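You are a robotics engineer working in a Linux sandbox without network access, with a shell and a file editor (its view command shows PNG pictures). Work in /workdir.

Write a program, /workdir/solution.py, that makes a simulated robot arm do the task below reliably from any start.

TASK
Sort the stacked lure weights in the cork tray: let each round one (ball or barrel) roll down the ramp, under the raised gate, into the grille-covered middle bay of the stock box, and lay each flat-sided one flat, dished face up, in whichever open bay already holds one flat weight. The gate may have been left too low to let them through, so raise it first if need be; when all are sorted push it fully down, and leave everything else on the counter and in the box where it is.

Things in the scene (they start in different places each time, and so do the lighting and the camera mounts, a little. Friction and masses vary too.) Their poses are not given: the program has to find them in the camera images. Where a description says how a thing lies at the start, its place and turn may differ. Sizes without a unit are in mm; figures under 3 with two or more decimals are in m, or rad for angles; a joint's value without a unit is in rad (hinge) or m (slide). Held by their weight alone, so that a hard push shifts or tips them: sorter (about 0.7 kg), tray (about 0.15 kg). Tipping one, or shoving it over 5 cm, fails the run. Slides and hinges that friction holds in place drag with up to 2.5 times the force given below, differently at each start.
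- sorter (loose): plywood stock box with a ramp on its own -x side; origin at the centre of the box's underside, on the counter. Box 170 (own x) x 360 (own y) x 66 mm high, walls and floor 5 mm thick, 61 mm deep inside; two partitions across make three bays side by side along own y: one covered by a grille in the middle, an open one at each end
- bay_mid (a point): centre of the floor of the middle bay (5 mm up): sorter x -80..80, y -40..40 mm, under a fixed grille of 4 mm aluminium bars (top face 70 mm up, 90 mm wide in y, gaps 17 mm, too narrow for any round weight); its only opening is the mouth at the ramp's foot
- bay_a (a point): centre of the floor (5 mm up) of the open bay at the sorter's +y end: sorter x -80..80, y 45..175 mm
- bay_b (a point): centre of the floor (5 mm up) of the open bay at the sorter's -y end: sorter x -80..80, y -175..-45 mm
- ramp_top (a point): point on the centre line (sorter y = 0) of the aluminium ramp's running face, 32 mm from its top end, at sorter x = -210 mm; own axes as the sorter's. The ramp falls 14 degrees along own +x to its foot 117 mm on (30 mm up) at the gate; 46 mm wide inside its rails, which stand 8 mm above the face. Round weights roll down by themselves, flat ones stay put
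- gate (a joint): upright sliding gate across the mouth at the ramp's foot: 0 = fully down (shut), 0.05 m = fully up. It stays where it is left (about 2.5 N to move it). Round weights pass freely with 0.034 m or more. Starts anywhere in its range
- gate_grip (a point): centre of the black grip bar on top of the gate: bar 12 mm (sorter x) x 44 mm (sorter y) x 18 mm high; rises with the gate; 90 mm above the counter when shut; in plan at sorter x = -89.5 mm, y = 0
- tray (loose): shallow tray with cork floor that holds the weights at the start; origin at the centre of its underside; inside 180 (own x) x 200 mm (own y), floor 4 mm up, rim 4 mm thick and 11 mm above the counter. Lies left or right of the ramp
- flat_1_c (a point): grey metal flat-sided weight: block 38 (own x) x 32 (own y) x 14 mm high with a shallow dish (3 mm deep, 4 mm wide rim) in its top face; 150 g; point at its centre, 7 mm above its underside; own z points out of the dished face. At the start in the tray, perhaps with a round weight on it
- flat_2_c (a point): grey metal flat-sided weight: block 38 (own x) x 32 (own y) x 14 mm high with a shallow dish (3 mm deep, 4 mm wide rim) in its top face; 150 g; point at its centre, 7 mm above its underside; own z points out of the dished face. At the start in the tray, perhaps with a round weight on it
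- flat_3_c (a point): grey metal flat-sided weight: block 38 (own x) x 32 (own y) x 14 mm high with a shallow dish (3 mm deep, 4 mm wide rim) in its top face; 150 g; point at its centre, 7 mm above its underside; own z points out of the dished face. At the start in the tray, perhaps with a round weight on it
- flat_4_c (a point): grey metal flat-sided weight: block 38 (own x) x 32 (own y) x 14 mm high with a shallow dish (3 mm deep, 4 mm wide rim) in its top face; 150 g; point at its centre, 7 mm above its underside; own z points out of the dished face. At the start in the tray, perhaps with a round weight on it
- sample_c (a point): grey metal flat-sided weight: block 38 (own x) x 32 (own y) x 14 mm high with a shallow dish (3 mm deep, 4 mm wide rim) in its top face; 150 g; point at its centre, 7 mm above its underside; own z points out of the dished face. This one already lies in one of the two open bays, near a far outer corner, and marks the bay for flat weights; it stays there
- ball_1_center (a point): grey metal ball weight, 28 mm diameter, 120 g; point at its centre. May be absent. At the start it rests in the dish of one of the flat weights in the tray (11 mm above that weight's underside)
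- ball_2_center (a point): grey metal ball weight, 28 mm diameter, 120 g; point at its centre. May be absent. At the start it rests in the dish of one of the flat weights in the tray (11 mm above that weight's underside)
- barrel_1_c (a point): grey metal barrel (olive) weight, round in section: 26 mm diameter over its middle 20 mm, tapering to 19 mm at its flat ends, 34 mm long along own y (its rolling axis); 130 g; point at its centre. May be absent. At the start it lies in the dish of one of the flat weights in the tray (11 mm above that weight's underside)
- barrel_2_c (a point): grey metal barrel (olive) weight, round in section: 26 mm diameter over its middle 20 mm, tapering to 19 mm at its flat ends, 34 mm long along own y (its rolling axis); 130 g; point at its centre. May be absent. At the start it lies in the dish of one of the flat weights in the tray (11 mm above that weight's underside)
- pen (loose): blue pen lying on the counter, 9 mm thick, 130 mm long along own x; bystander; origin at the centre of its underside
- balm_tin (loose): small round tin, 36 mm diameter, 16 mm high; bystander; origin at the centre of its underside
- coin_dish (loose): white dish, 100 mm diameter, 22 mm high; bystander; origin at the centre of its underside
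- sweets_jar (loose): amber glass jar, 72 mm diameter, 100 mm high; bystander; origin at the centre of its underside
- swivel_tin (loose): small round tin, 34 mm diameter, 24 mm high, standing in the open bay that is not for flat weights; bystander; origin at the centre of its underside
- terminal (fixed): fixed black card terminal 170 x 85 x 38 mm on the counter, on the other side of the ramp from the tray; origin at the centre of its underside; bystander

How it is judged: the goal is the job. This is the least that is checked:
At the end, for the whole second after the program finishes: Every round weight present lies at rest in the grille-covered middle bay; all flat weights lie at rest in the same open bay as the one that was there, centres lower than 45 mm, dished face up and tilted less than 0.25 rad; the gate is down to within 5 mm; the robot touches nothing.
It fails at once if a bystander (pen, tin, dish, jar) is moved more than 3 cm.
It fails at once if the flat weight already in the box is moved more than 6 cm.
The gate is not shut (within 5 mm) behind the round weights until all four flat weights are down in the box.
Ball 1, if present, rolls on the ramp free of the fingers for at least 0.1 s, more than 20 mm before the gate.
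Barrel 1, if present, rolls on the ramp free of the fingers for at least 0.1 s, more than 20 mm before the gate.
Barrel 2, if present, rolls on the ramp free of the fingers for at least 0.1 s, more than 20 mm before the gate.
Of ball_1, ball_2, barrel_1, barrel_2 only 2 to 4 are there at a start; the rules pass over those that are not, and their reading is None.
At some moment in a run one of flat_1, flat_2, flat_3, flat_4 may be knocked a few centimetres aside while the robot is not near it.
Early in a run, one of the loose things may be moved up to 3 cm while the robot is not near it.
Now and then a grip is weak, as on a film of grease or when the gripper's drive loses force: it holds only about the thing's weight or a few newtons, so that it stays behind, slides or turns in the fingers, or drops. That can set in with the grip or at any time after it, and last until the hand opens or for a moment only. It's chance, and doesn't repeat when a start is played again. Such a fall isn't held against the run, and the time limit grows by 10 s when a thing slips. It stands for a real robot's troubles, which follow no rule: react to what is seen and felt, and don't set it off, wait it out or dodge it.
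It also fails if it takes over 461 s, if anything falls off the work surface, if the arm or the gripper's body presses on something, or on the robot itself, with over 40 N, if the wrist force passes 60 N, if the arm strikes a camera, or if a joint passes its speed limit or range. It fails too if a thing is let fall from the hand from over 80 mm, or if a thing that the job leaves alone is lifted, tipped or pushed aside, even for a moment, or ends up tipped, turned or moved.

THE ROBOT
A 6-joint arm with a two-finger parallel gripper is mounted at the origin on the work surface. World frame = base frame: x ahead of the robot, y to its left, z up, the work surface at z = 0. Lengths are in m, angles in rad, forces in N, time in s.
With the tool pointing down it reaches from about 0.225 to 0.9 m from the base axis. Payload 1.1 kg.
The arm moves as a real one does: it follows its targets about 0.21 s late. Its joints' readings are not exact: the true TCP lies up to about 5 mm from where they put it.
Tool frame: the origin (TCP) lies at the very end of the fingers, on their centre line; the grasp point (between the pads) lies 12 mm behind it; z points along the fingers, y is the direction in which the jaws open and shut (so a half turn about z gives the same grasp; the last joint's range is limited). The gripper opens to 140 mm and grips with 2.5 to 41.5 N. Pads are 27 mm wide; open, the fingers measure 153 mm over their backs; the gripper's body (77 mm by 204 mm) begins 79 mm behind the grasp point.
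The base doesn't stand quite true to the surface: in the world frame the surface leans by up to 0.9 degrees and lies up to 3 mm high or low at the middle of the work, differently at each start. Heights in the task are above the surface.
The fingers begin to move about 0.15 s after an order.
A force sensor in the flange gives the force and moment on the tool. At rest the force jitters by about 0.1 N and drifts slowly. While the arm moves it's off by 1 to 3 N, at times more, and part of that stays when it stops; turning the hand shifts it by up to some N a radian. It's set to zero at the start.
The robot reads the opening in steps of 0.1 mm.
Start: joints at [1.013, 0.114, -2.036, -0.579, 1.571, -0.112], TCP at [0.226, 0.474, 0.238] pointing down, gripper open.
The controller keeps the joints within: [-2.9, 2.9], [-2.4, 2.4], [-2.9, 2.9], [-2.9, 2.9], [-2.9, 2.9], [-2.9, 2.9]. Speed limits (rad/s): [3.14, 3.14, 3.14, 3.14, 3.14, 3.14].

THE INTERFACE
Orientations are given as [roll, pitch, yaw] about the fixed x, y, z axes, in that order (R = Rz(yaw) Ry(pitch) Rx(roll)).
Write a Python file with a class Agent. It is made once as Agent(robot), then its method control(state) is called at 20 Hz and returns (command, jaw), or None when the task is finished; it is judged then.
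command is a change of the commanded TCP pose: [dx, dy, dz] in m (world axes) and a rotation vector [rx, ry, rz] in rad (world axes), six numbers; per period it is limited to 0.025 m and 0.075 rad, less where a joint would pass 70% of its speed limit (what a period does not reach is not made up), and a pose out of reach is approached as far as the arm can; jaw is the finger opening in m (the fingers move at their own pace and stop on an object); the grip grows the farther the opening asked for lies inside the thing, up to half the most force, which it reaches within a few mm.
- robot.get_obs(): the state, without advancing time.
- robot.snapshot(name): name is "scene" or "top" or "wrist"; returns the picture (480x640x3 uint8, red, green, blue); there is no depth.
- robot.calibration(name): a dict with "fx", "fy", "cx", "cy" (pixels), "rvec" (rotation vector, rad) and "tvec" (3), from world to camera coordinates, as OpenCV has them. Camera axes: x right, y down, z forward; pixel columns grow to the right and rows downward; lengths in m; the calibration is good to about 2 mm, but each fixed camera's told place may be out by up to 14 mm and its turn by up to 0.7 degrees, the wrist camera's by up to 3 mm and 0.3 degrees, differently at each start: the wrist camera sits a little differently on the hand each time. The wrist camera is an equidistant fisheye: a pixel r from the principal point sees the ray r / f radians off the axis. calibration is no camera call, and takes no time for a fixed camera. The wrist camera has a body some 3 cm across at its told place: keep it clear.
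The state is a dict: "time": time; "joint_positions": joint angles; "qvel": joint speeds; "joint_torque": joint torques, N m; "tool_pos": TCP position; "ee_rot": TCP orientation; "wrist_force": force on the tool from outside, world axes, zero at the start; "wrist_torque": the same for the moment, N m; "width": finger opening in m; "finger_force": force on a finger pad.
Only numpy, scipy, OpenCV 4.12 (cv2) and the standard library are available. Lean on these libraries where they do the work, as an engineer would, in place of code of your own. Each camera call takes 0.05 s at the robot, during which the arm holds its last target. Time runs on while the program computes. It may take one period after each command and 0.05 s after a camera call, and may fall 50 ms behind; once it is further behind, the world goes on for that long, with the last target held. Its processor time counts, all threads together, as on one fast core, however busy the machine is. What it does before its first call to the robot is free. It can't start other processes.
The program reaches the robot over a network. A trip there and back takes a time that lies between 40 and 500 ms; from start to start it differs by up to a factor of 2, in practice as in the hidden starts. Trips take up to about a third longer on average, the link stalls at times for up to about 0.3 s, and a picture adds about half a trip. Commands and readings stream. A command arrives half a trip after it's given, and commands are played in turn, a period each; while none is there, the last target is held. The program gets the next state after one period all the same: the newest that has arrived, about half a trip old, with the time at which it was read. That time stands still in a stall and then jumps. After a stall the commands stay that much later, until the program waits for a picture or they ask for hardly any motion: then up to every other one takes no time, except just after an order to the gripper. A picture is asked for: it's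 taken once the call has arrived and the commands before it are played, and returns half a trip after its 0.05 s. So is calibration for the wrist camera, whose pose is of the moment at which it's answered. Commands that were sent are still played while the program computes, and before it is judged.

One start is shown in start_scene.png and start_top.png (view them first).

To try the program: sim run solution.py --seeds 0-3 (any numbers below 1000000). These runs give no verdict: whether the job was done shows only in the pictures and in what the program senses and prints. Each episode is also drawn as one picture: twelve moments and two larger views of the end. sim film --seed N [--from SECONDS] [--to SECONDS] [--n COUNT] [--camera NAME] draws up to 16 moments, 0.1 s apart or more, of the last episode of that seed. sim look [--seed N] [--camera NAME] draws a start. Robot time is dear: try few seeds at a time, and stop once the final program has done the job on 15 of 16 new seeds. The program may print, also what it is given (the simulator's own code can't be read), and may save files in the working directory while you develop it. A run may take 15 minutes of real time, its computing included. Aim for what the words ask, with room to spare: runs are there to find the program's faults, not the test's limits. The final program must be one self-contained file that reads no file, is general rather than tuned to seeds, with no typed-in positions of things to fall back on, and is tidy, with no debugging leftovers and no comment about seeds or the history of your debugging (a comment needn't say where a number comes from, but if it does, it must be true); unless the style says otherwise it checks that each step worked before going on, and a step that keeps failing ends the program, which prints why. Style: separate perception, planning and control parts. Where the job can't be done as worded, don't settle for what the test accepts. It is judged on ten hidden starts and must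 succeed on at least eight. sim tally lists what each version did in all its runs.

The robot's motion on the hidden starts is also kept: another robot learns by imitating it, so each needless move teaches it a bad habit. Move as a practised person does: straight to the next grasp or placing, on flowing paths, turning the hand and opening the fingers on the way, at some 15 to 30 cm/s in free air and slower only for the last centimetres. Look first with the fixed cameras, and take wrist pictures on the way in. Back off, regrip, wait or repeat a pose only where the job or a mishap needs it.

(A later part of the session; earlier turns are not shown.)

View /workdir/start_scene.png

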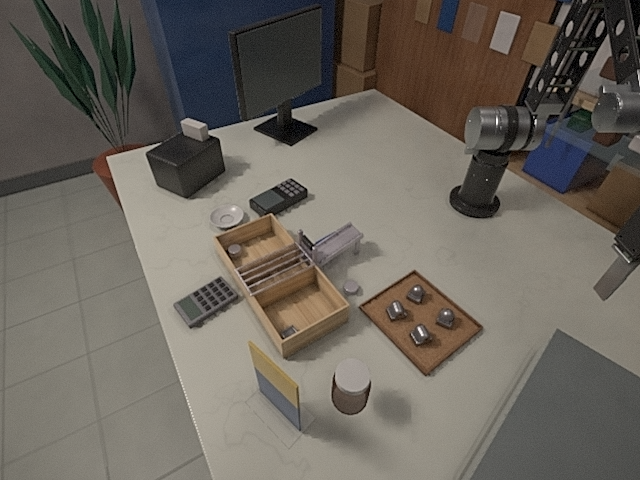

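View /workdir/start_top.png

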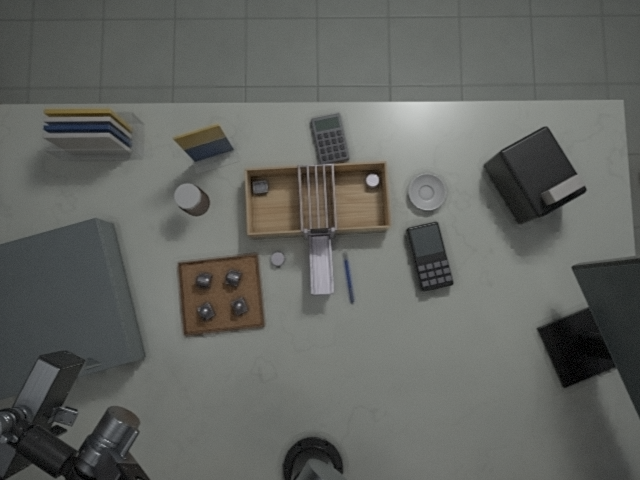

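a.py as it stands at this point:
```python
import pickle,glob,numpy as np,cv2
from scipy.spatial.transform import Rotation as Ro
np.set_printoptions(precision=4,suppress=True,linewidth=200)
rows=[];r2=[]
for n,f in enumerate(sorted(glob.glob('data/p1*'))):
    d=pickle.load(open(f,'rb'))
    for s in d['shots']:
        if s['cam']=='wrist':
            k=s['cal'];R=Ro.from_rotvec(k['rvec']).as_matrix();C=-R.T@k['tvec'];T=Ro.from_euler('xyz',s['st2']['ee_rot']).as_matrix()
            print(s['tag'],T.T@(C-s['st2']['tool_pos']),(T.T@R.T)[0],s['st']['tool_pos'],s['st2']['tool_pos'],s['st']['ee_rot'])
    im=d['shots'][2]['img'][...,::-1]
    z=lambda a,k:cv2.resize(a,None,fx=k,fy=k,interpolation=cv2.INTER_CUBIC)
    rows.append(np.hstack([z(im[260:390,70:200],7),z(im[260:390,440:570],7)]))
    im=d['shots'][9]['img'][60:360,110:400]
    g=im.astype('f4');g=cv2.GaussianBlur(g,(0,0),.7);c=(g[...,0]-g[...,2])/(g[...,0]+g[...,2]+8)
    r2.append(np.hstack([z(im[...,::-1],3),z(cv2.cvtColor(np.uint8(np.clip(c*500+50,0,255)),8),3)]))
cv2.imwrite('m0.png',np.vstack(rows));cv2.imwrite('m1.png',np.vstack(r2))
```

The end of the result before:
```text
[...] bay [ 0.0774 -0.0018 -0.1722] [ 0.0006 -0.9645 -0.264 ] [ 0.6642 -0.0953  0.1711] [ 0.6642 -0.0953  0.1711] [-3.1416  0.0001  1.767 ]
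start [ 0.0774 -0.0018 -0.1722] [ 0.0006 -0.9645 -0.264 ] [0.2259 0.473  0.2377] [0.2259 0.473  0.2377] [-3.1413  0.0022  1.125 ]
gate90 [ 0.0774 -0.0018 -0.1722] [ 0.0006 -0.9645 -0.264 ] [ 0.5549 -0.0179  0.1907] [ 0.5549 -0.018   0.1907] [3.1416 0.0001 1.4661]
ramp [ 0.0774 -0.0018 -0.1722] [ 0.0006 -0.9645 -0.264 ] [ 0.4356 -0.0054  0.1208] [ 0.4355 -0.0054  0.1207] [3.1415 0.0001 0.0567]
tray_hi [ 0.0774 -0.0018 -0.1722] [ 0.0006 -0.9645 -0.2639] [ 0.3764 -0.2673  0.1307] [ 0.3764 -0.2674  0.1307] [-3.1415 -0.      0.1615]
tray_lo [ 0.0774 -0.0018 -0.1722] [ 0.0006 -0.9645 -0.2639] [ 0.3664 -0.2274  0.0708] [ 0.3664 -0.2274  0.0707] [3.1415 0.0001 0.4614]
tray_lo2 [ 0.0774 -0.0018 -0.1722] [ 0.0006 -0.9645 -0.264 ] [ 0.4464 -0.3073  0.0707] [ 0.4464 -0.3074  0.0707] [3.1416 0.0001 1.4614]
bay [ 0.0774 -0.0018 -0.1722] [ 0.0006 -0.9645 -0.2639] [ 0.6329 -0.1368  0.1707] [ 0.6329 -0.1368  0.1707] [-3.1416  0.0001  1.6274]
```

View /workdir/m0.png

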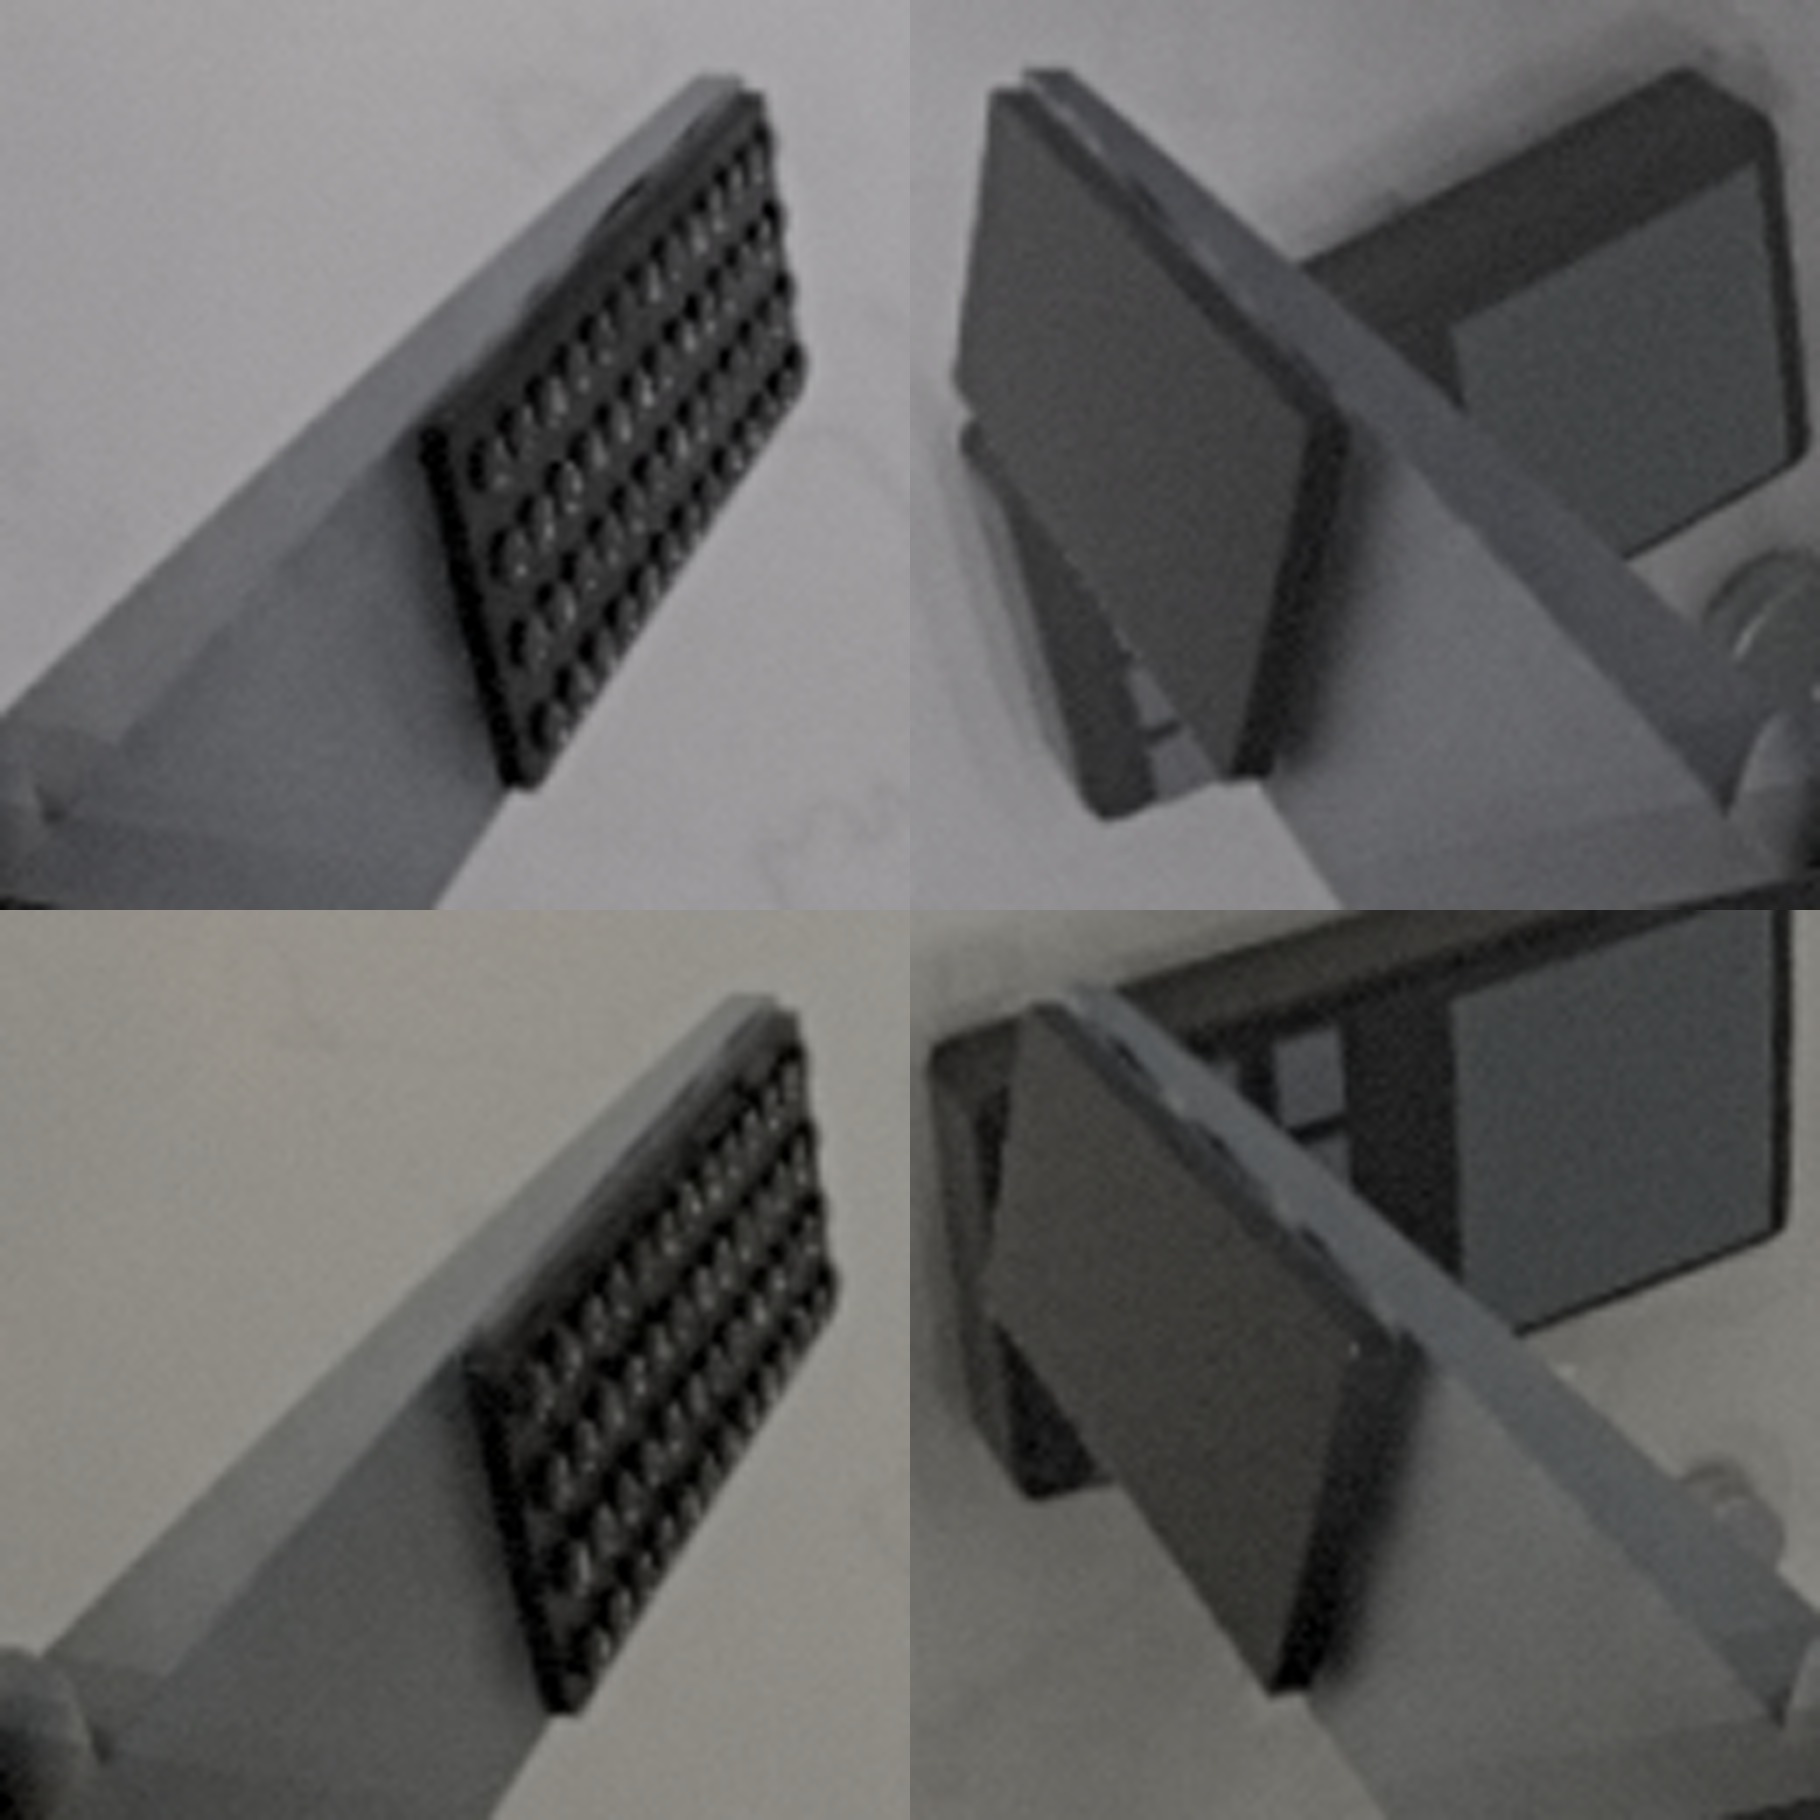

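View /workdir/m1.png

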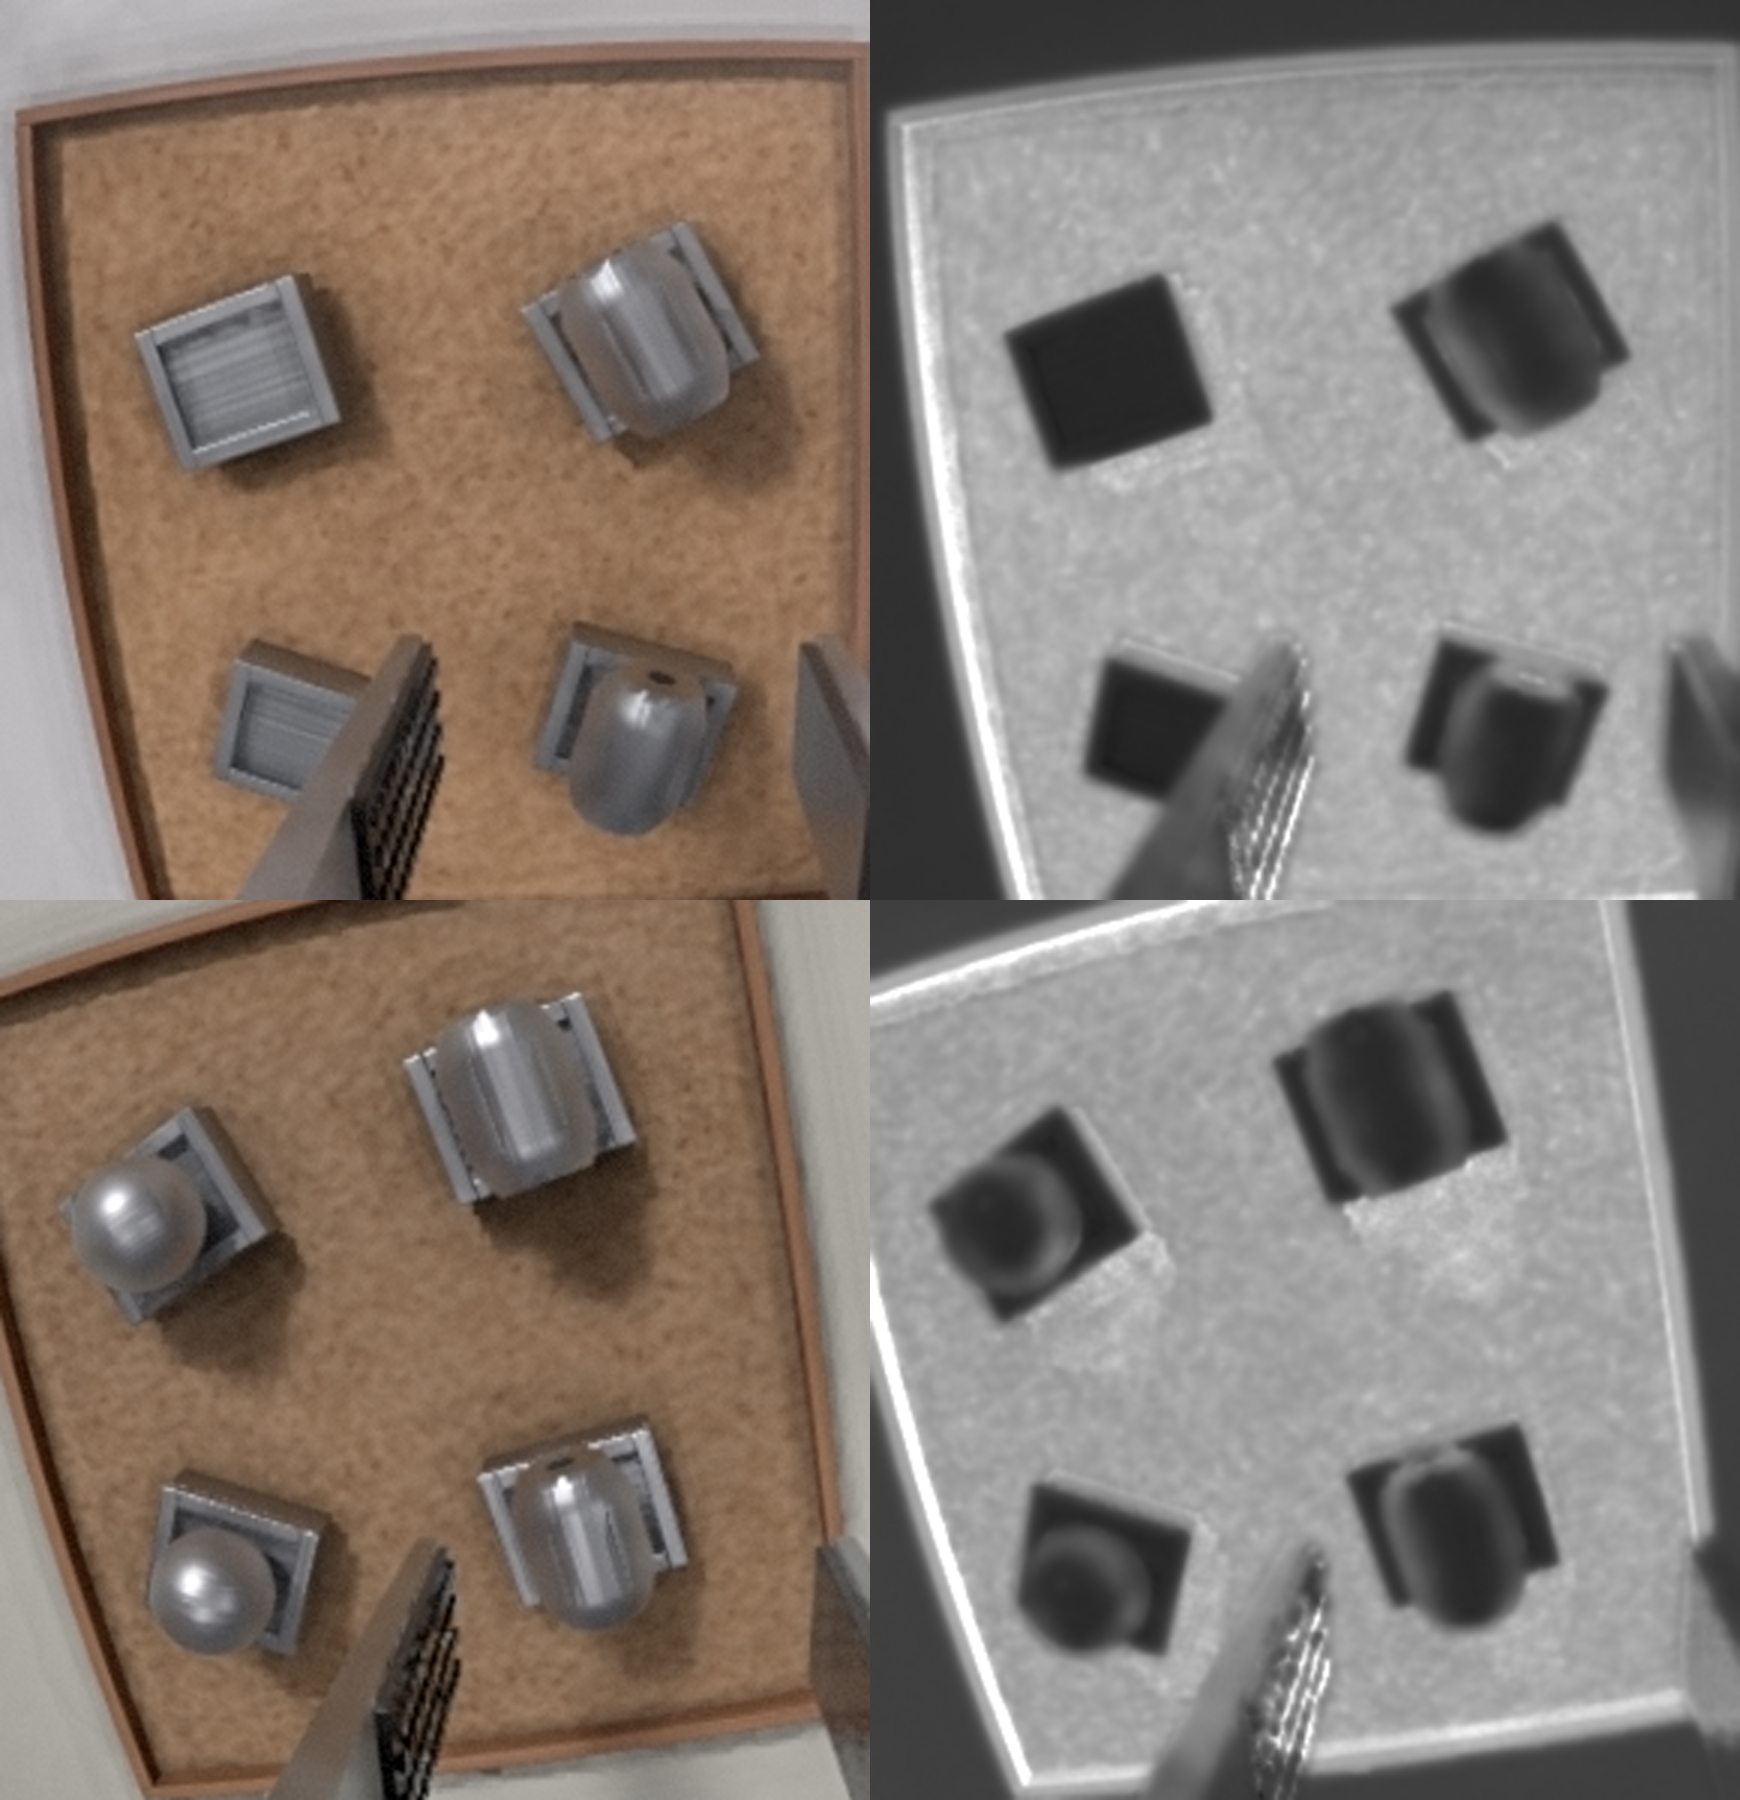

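```bash
cd /workdir; cat > a.py <<'E'
import pickle,glob,numpy as np,cv2
from scipy.spatial.transform import Rotation as Ro
np.set_printoptions(precision=1,suppress=True,linewidth=200)
d=pickle.load(open(sorted(glob.glob('data/p1*'))[0],'rb'));s=d['shots'][3]
k=s['cal'];R=Ro.from_rotvec(k['rvec']).as_matrix();C=-R.T@k['tvec'];T=Ro.from_euler('xyz',s['st2']['ee_rot']).as_matrix()
C=T.T@(C-s['st2']['tool_pos'])*1000;M=T.T@R.T
def bp(u,v,y):
    x=np.array([u-k['cx'],v-k['cy']])/k['fx'];r=np.hypot(*x);D=M@np.r_[x/r*np.sin(r),np.cos(r)]
    return C+D*(y-C[1])/D[1]
for row,L,Rr in ((0,[(765,92,70),(805,380,70),(452,440,70),(540,790,70),(420,425,73),(700,75,76.5),(745,78,73),(0,715,78),(435,908,73)],[(992,92,70),(955,385,70),(1305,420,70),(1228,780,70),(1345,408,73),(1070,70,76.5),(1025,70,73),(1780,700,78),(1340,908,73)]),
   (910,[(797,1012,70),(838,1300,70),(580,1712,70),(465,1345,73),(730,995,76.5)],[(1028,1005,70),(990,1310,70),(1365,1350,70),(1272,1692,70),(1410,1335,73),(1110,985,76.5)])):
    for u,v,y in L: print('L',bp((u+.5)/7-.5+70,(v-row+.5)/7-.5+260,-y))
    for u,v,y in Rr: print('R',bp((u-910+.5)/7-.5+440,(v-row+.5)/7-.5+260,y))
E
python3 a.py; for s in 4 5 6 7 8 9 10 11 12; do sim look --seed $s --camera top; done | cut -d' ' -f2 > l.txt;  python3 -c "
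import cv2,numpy as np
I=[cv2.imread(f.strip())[80:400,100:580] for f in open('l.txt')]
cv2.imwrite('m.png',cv2.resize(np.vstack([np.hstack(I[k*3:k*3+3]) for k in range(3)]),None,fx=1.35,fy=1.35))"
```

View /workdir/m.png

```text
L [ 12.8 -70.   -5.8]
L [-10.4 -70.   -5.6]
L [ 12.5 -70.  -58.7]
L [-11.2 -70.  -58. ]
L [ 12.3 -73.  -56.9]
L [ 12.7 -76.5  -2.4]
L [ 12.5 -73.   -2.1]
L [ 15.  -78.  -92.2]
L [-12.9 -73.  -68.1]
R [ 9.9 70.   2.1]
R [-14.5  70.    1.4]
R [ 10.6  70.  -52.8]
R [-13.9  70.  -53.6]
R [ 10.7  73.  -52.1]
R [11.3 76.5  2.6]
R [11.1 73.   3.3]
R [ 14.  78. -90.]
R [-15.5  73.  -65.2]
L [  9.7 -70.    0.3]
L [-14.6 -70.    0.9]
L [-15.2 -70.  -53.7]
L [  9.2 -73.  -52.1]
L [  9.9 -76.5   3.1]
R [12.3 70.  -4.9]
R [-12.   70.   -6.1]
R [ 12.9  70.  -59.7]
R [-10.5  70.  -58.7]
R [ 13.4  73.  -59.4]
R [13.6 76.5 -4.8]
```

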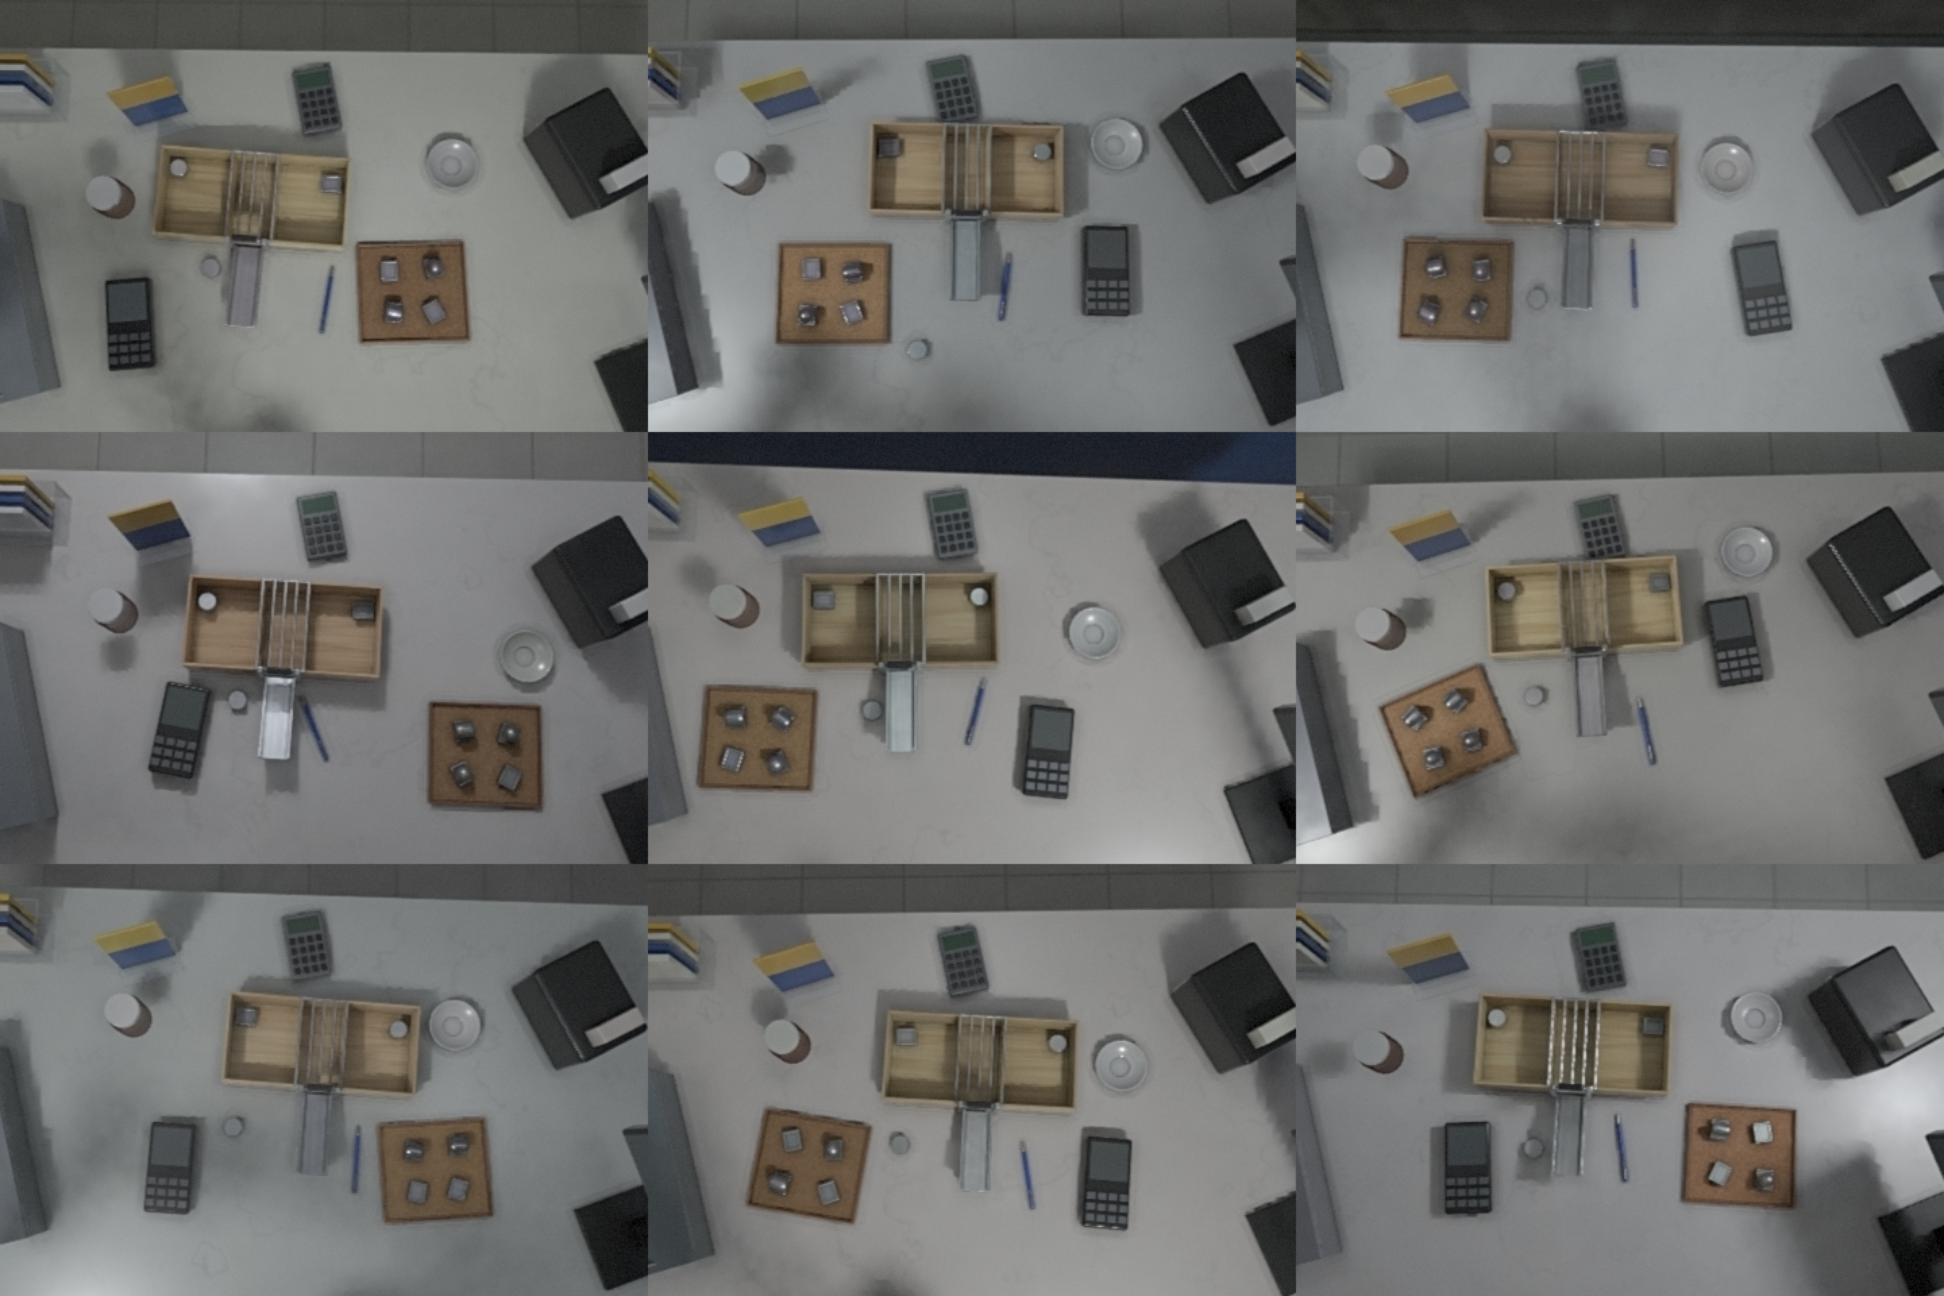

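```bash
cd /workdir; cat > a.py <<'E'
import pickle,glob,numpy as np,cv2,itertools
from scipy.spatial.transform import Rotation as Ro
out=[]
for f in sorted(glob.glob('data/p1*')):
  d=pickle.load(open(f,'rb'));row=[]
  for i in (5,7,10):
    s=d['shots'][i];k=s['cal'];R=Ro.from_rotvec(k['rvec']).as_matrix();T=Ro.from_euler('xyz',s['st']['ee_rot']).as_matrix();p=s['st']['tool_pos']
    def pr(P):
        Q=(np.array(P)/1000@T.T+p)@R.T+k['tvec'];return Q[...,:2]/Q[...,2:]*k['fx']+[k['cx'],k['cy']]
    c=pr([0,0,-90]).astype(int);o=c-80
    im=cv2.resize(cv2.getRectSubPix(s['img'][...,::-1].copy(),(161,161),tuple(map(float,c))),None,fx=4,fy=4,interpolation=2)
    im=np.uint8(255*(im/255)**.6)
    q=lambda P:np.int32((pr(P)-o+.5)*4)
    cv2.polylines(im,[q([[38.5,102,-91],[-38.5,102,-91],[-38.5,-102,-91],[38.5,-102,-91]])],True,(0,0,255))
    for y in (-33,33): cv2.polylines(im,[q([[0,y,0],[0,y,-91]])],False,(0,255,0))
    row.append(im)
  out.append(np.hstack(row))
cv2.imwrite('m.png',np.vstack(out))
E
python3 a.py
```

View /workdir/m.png

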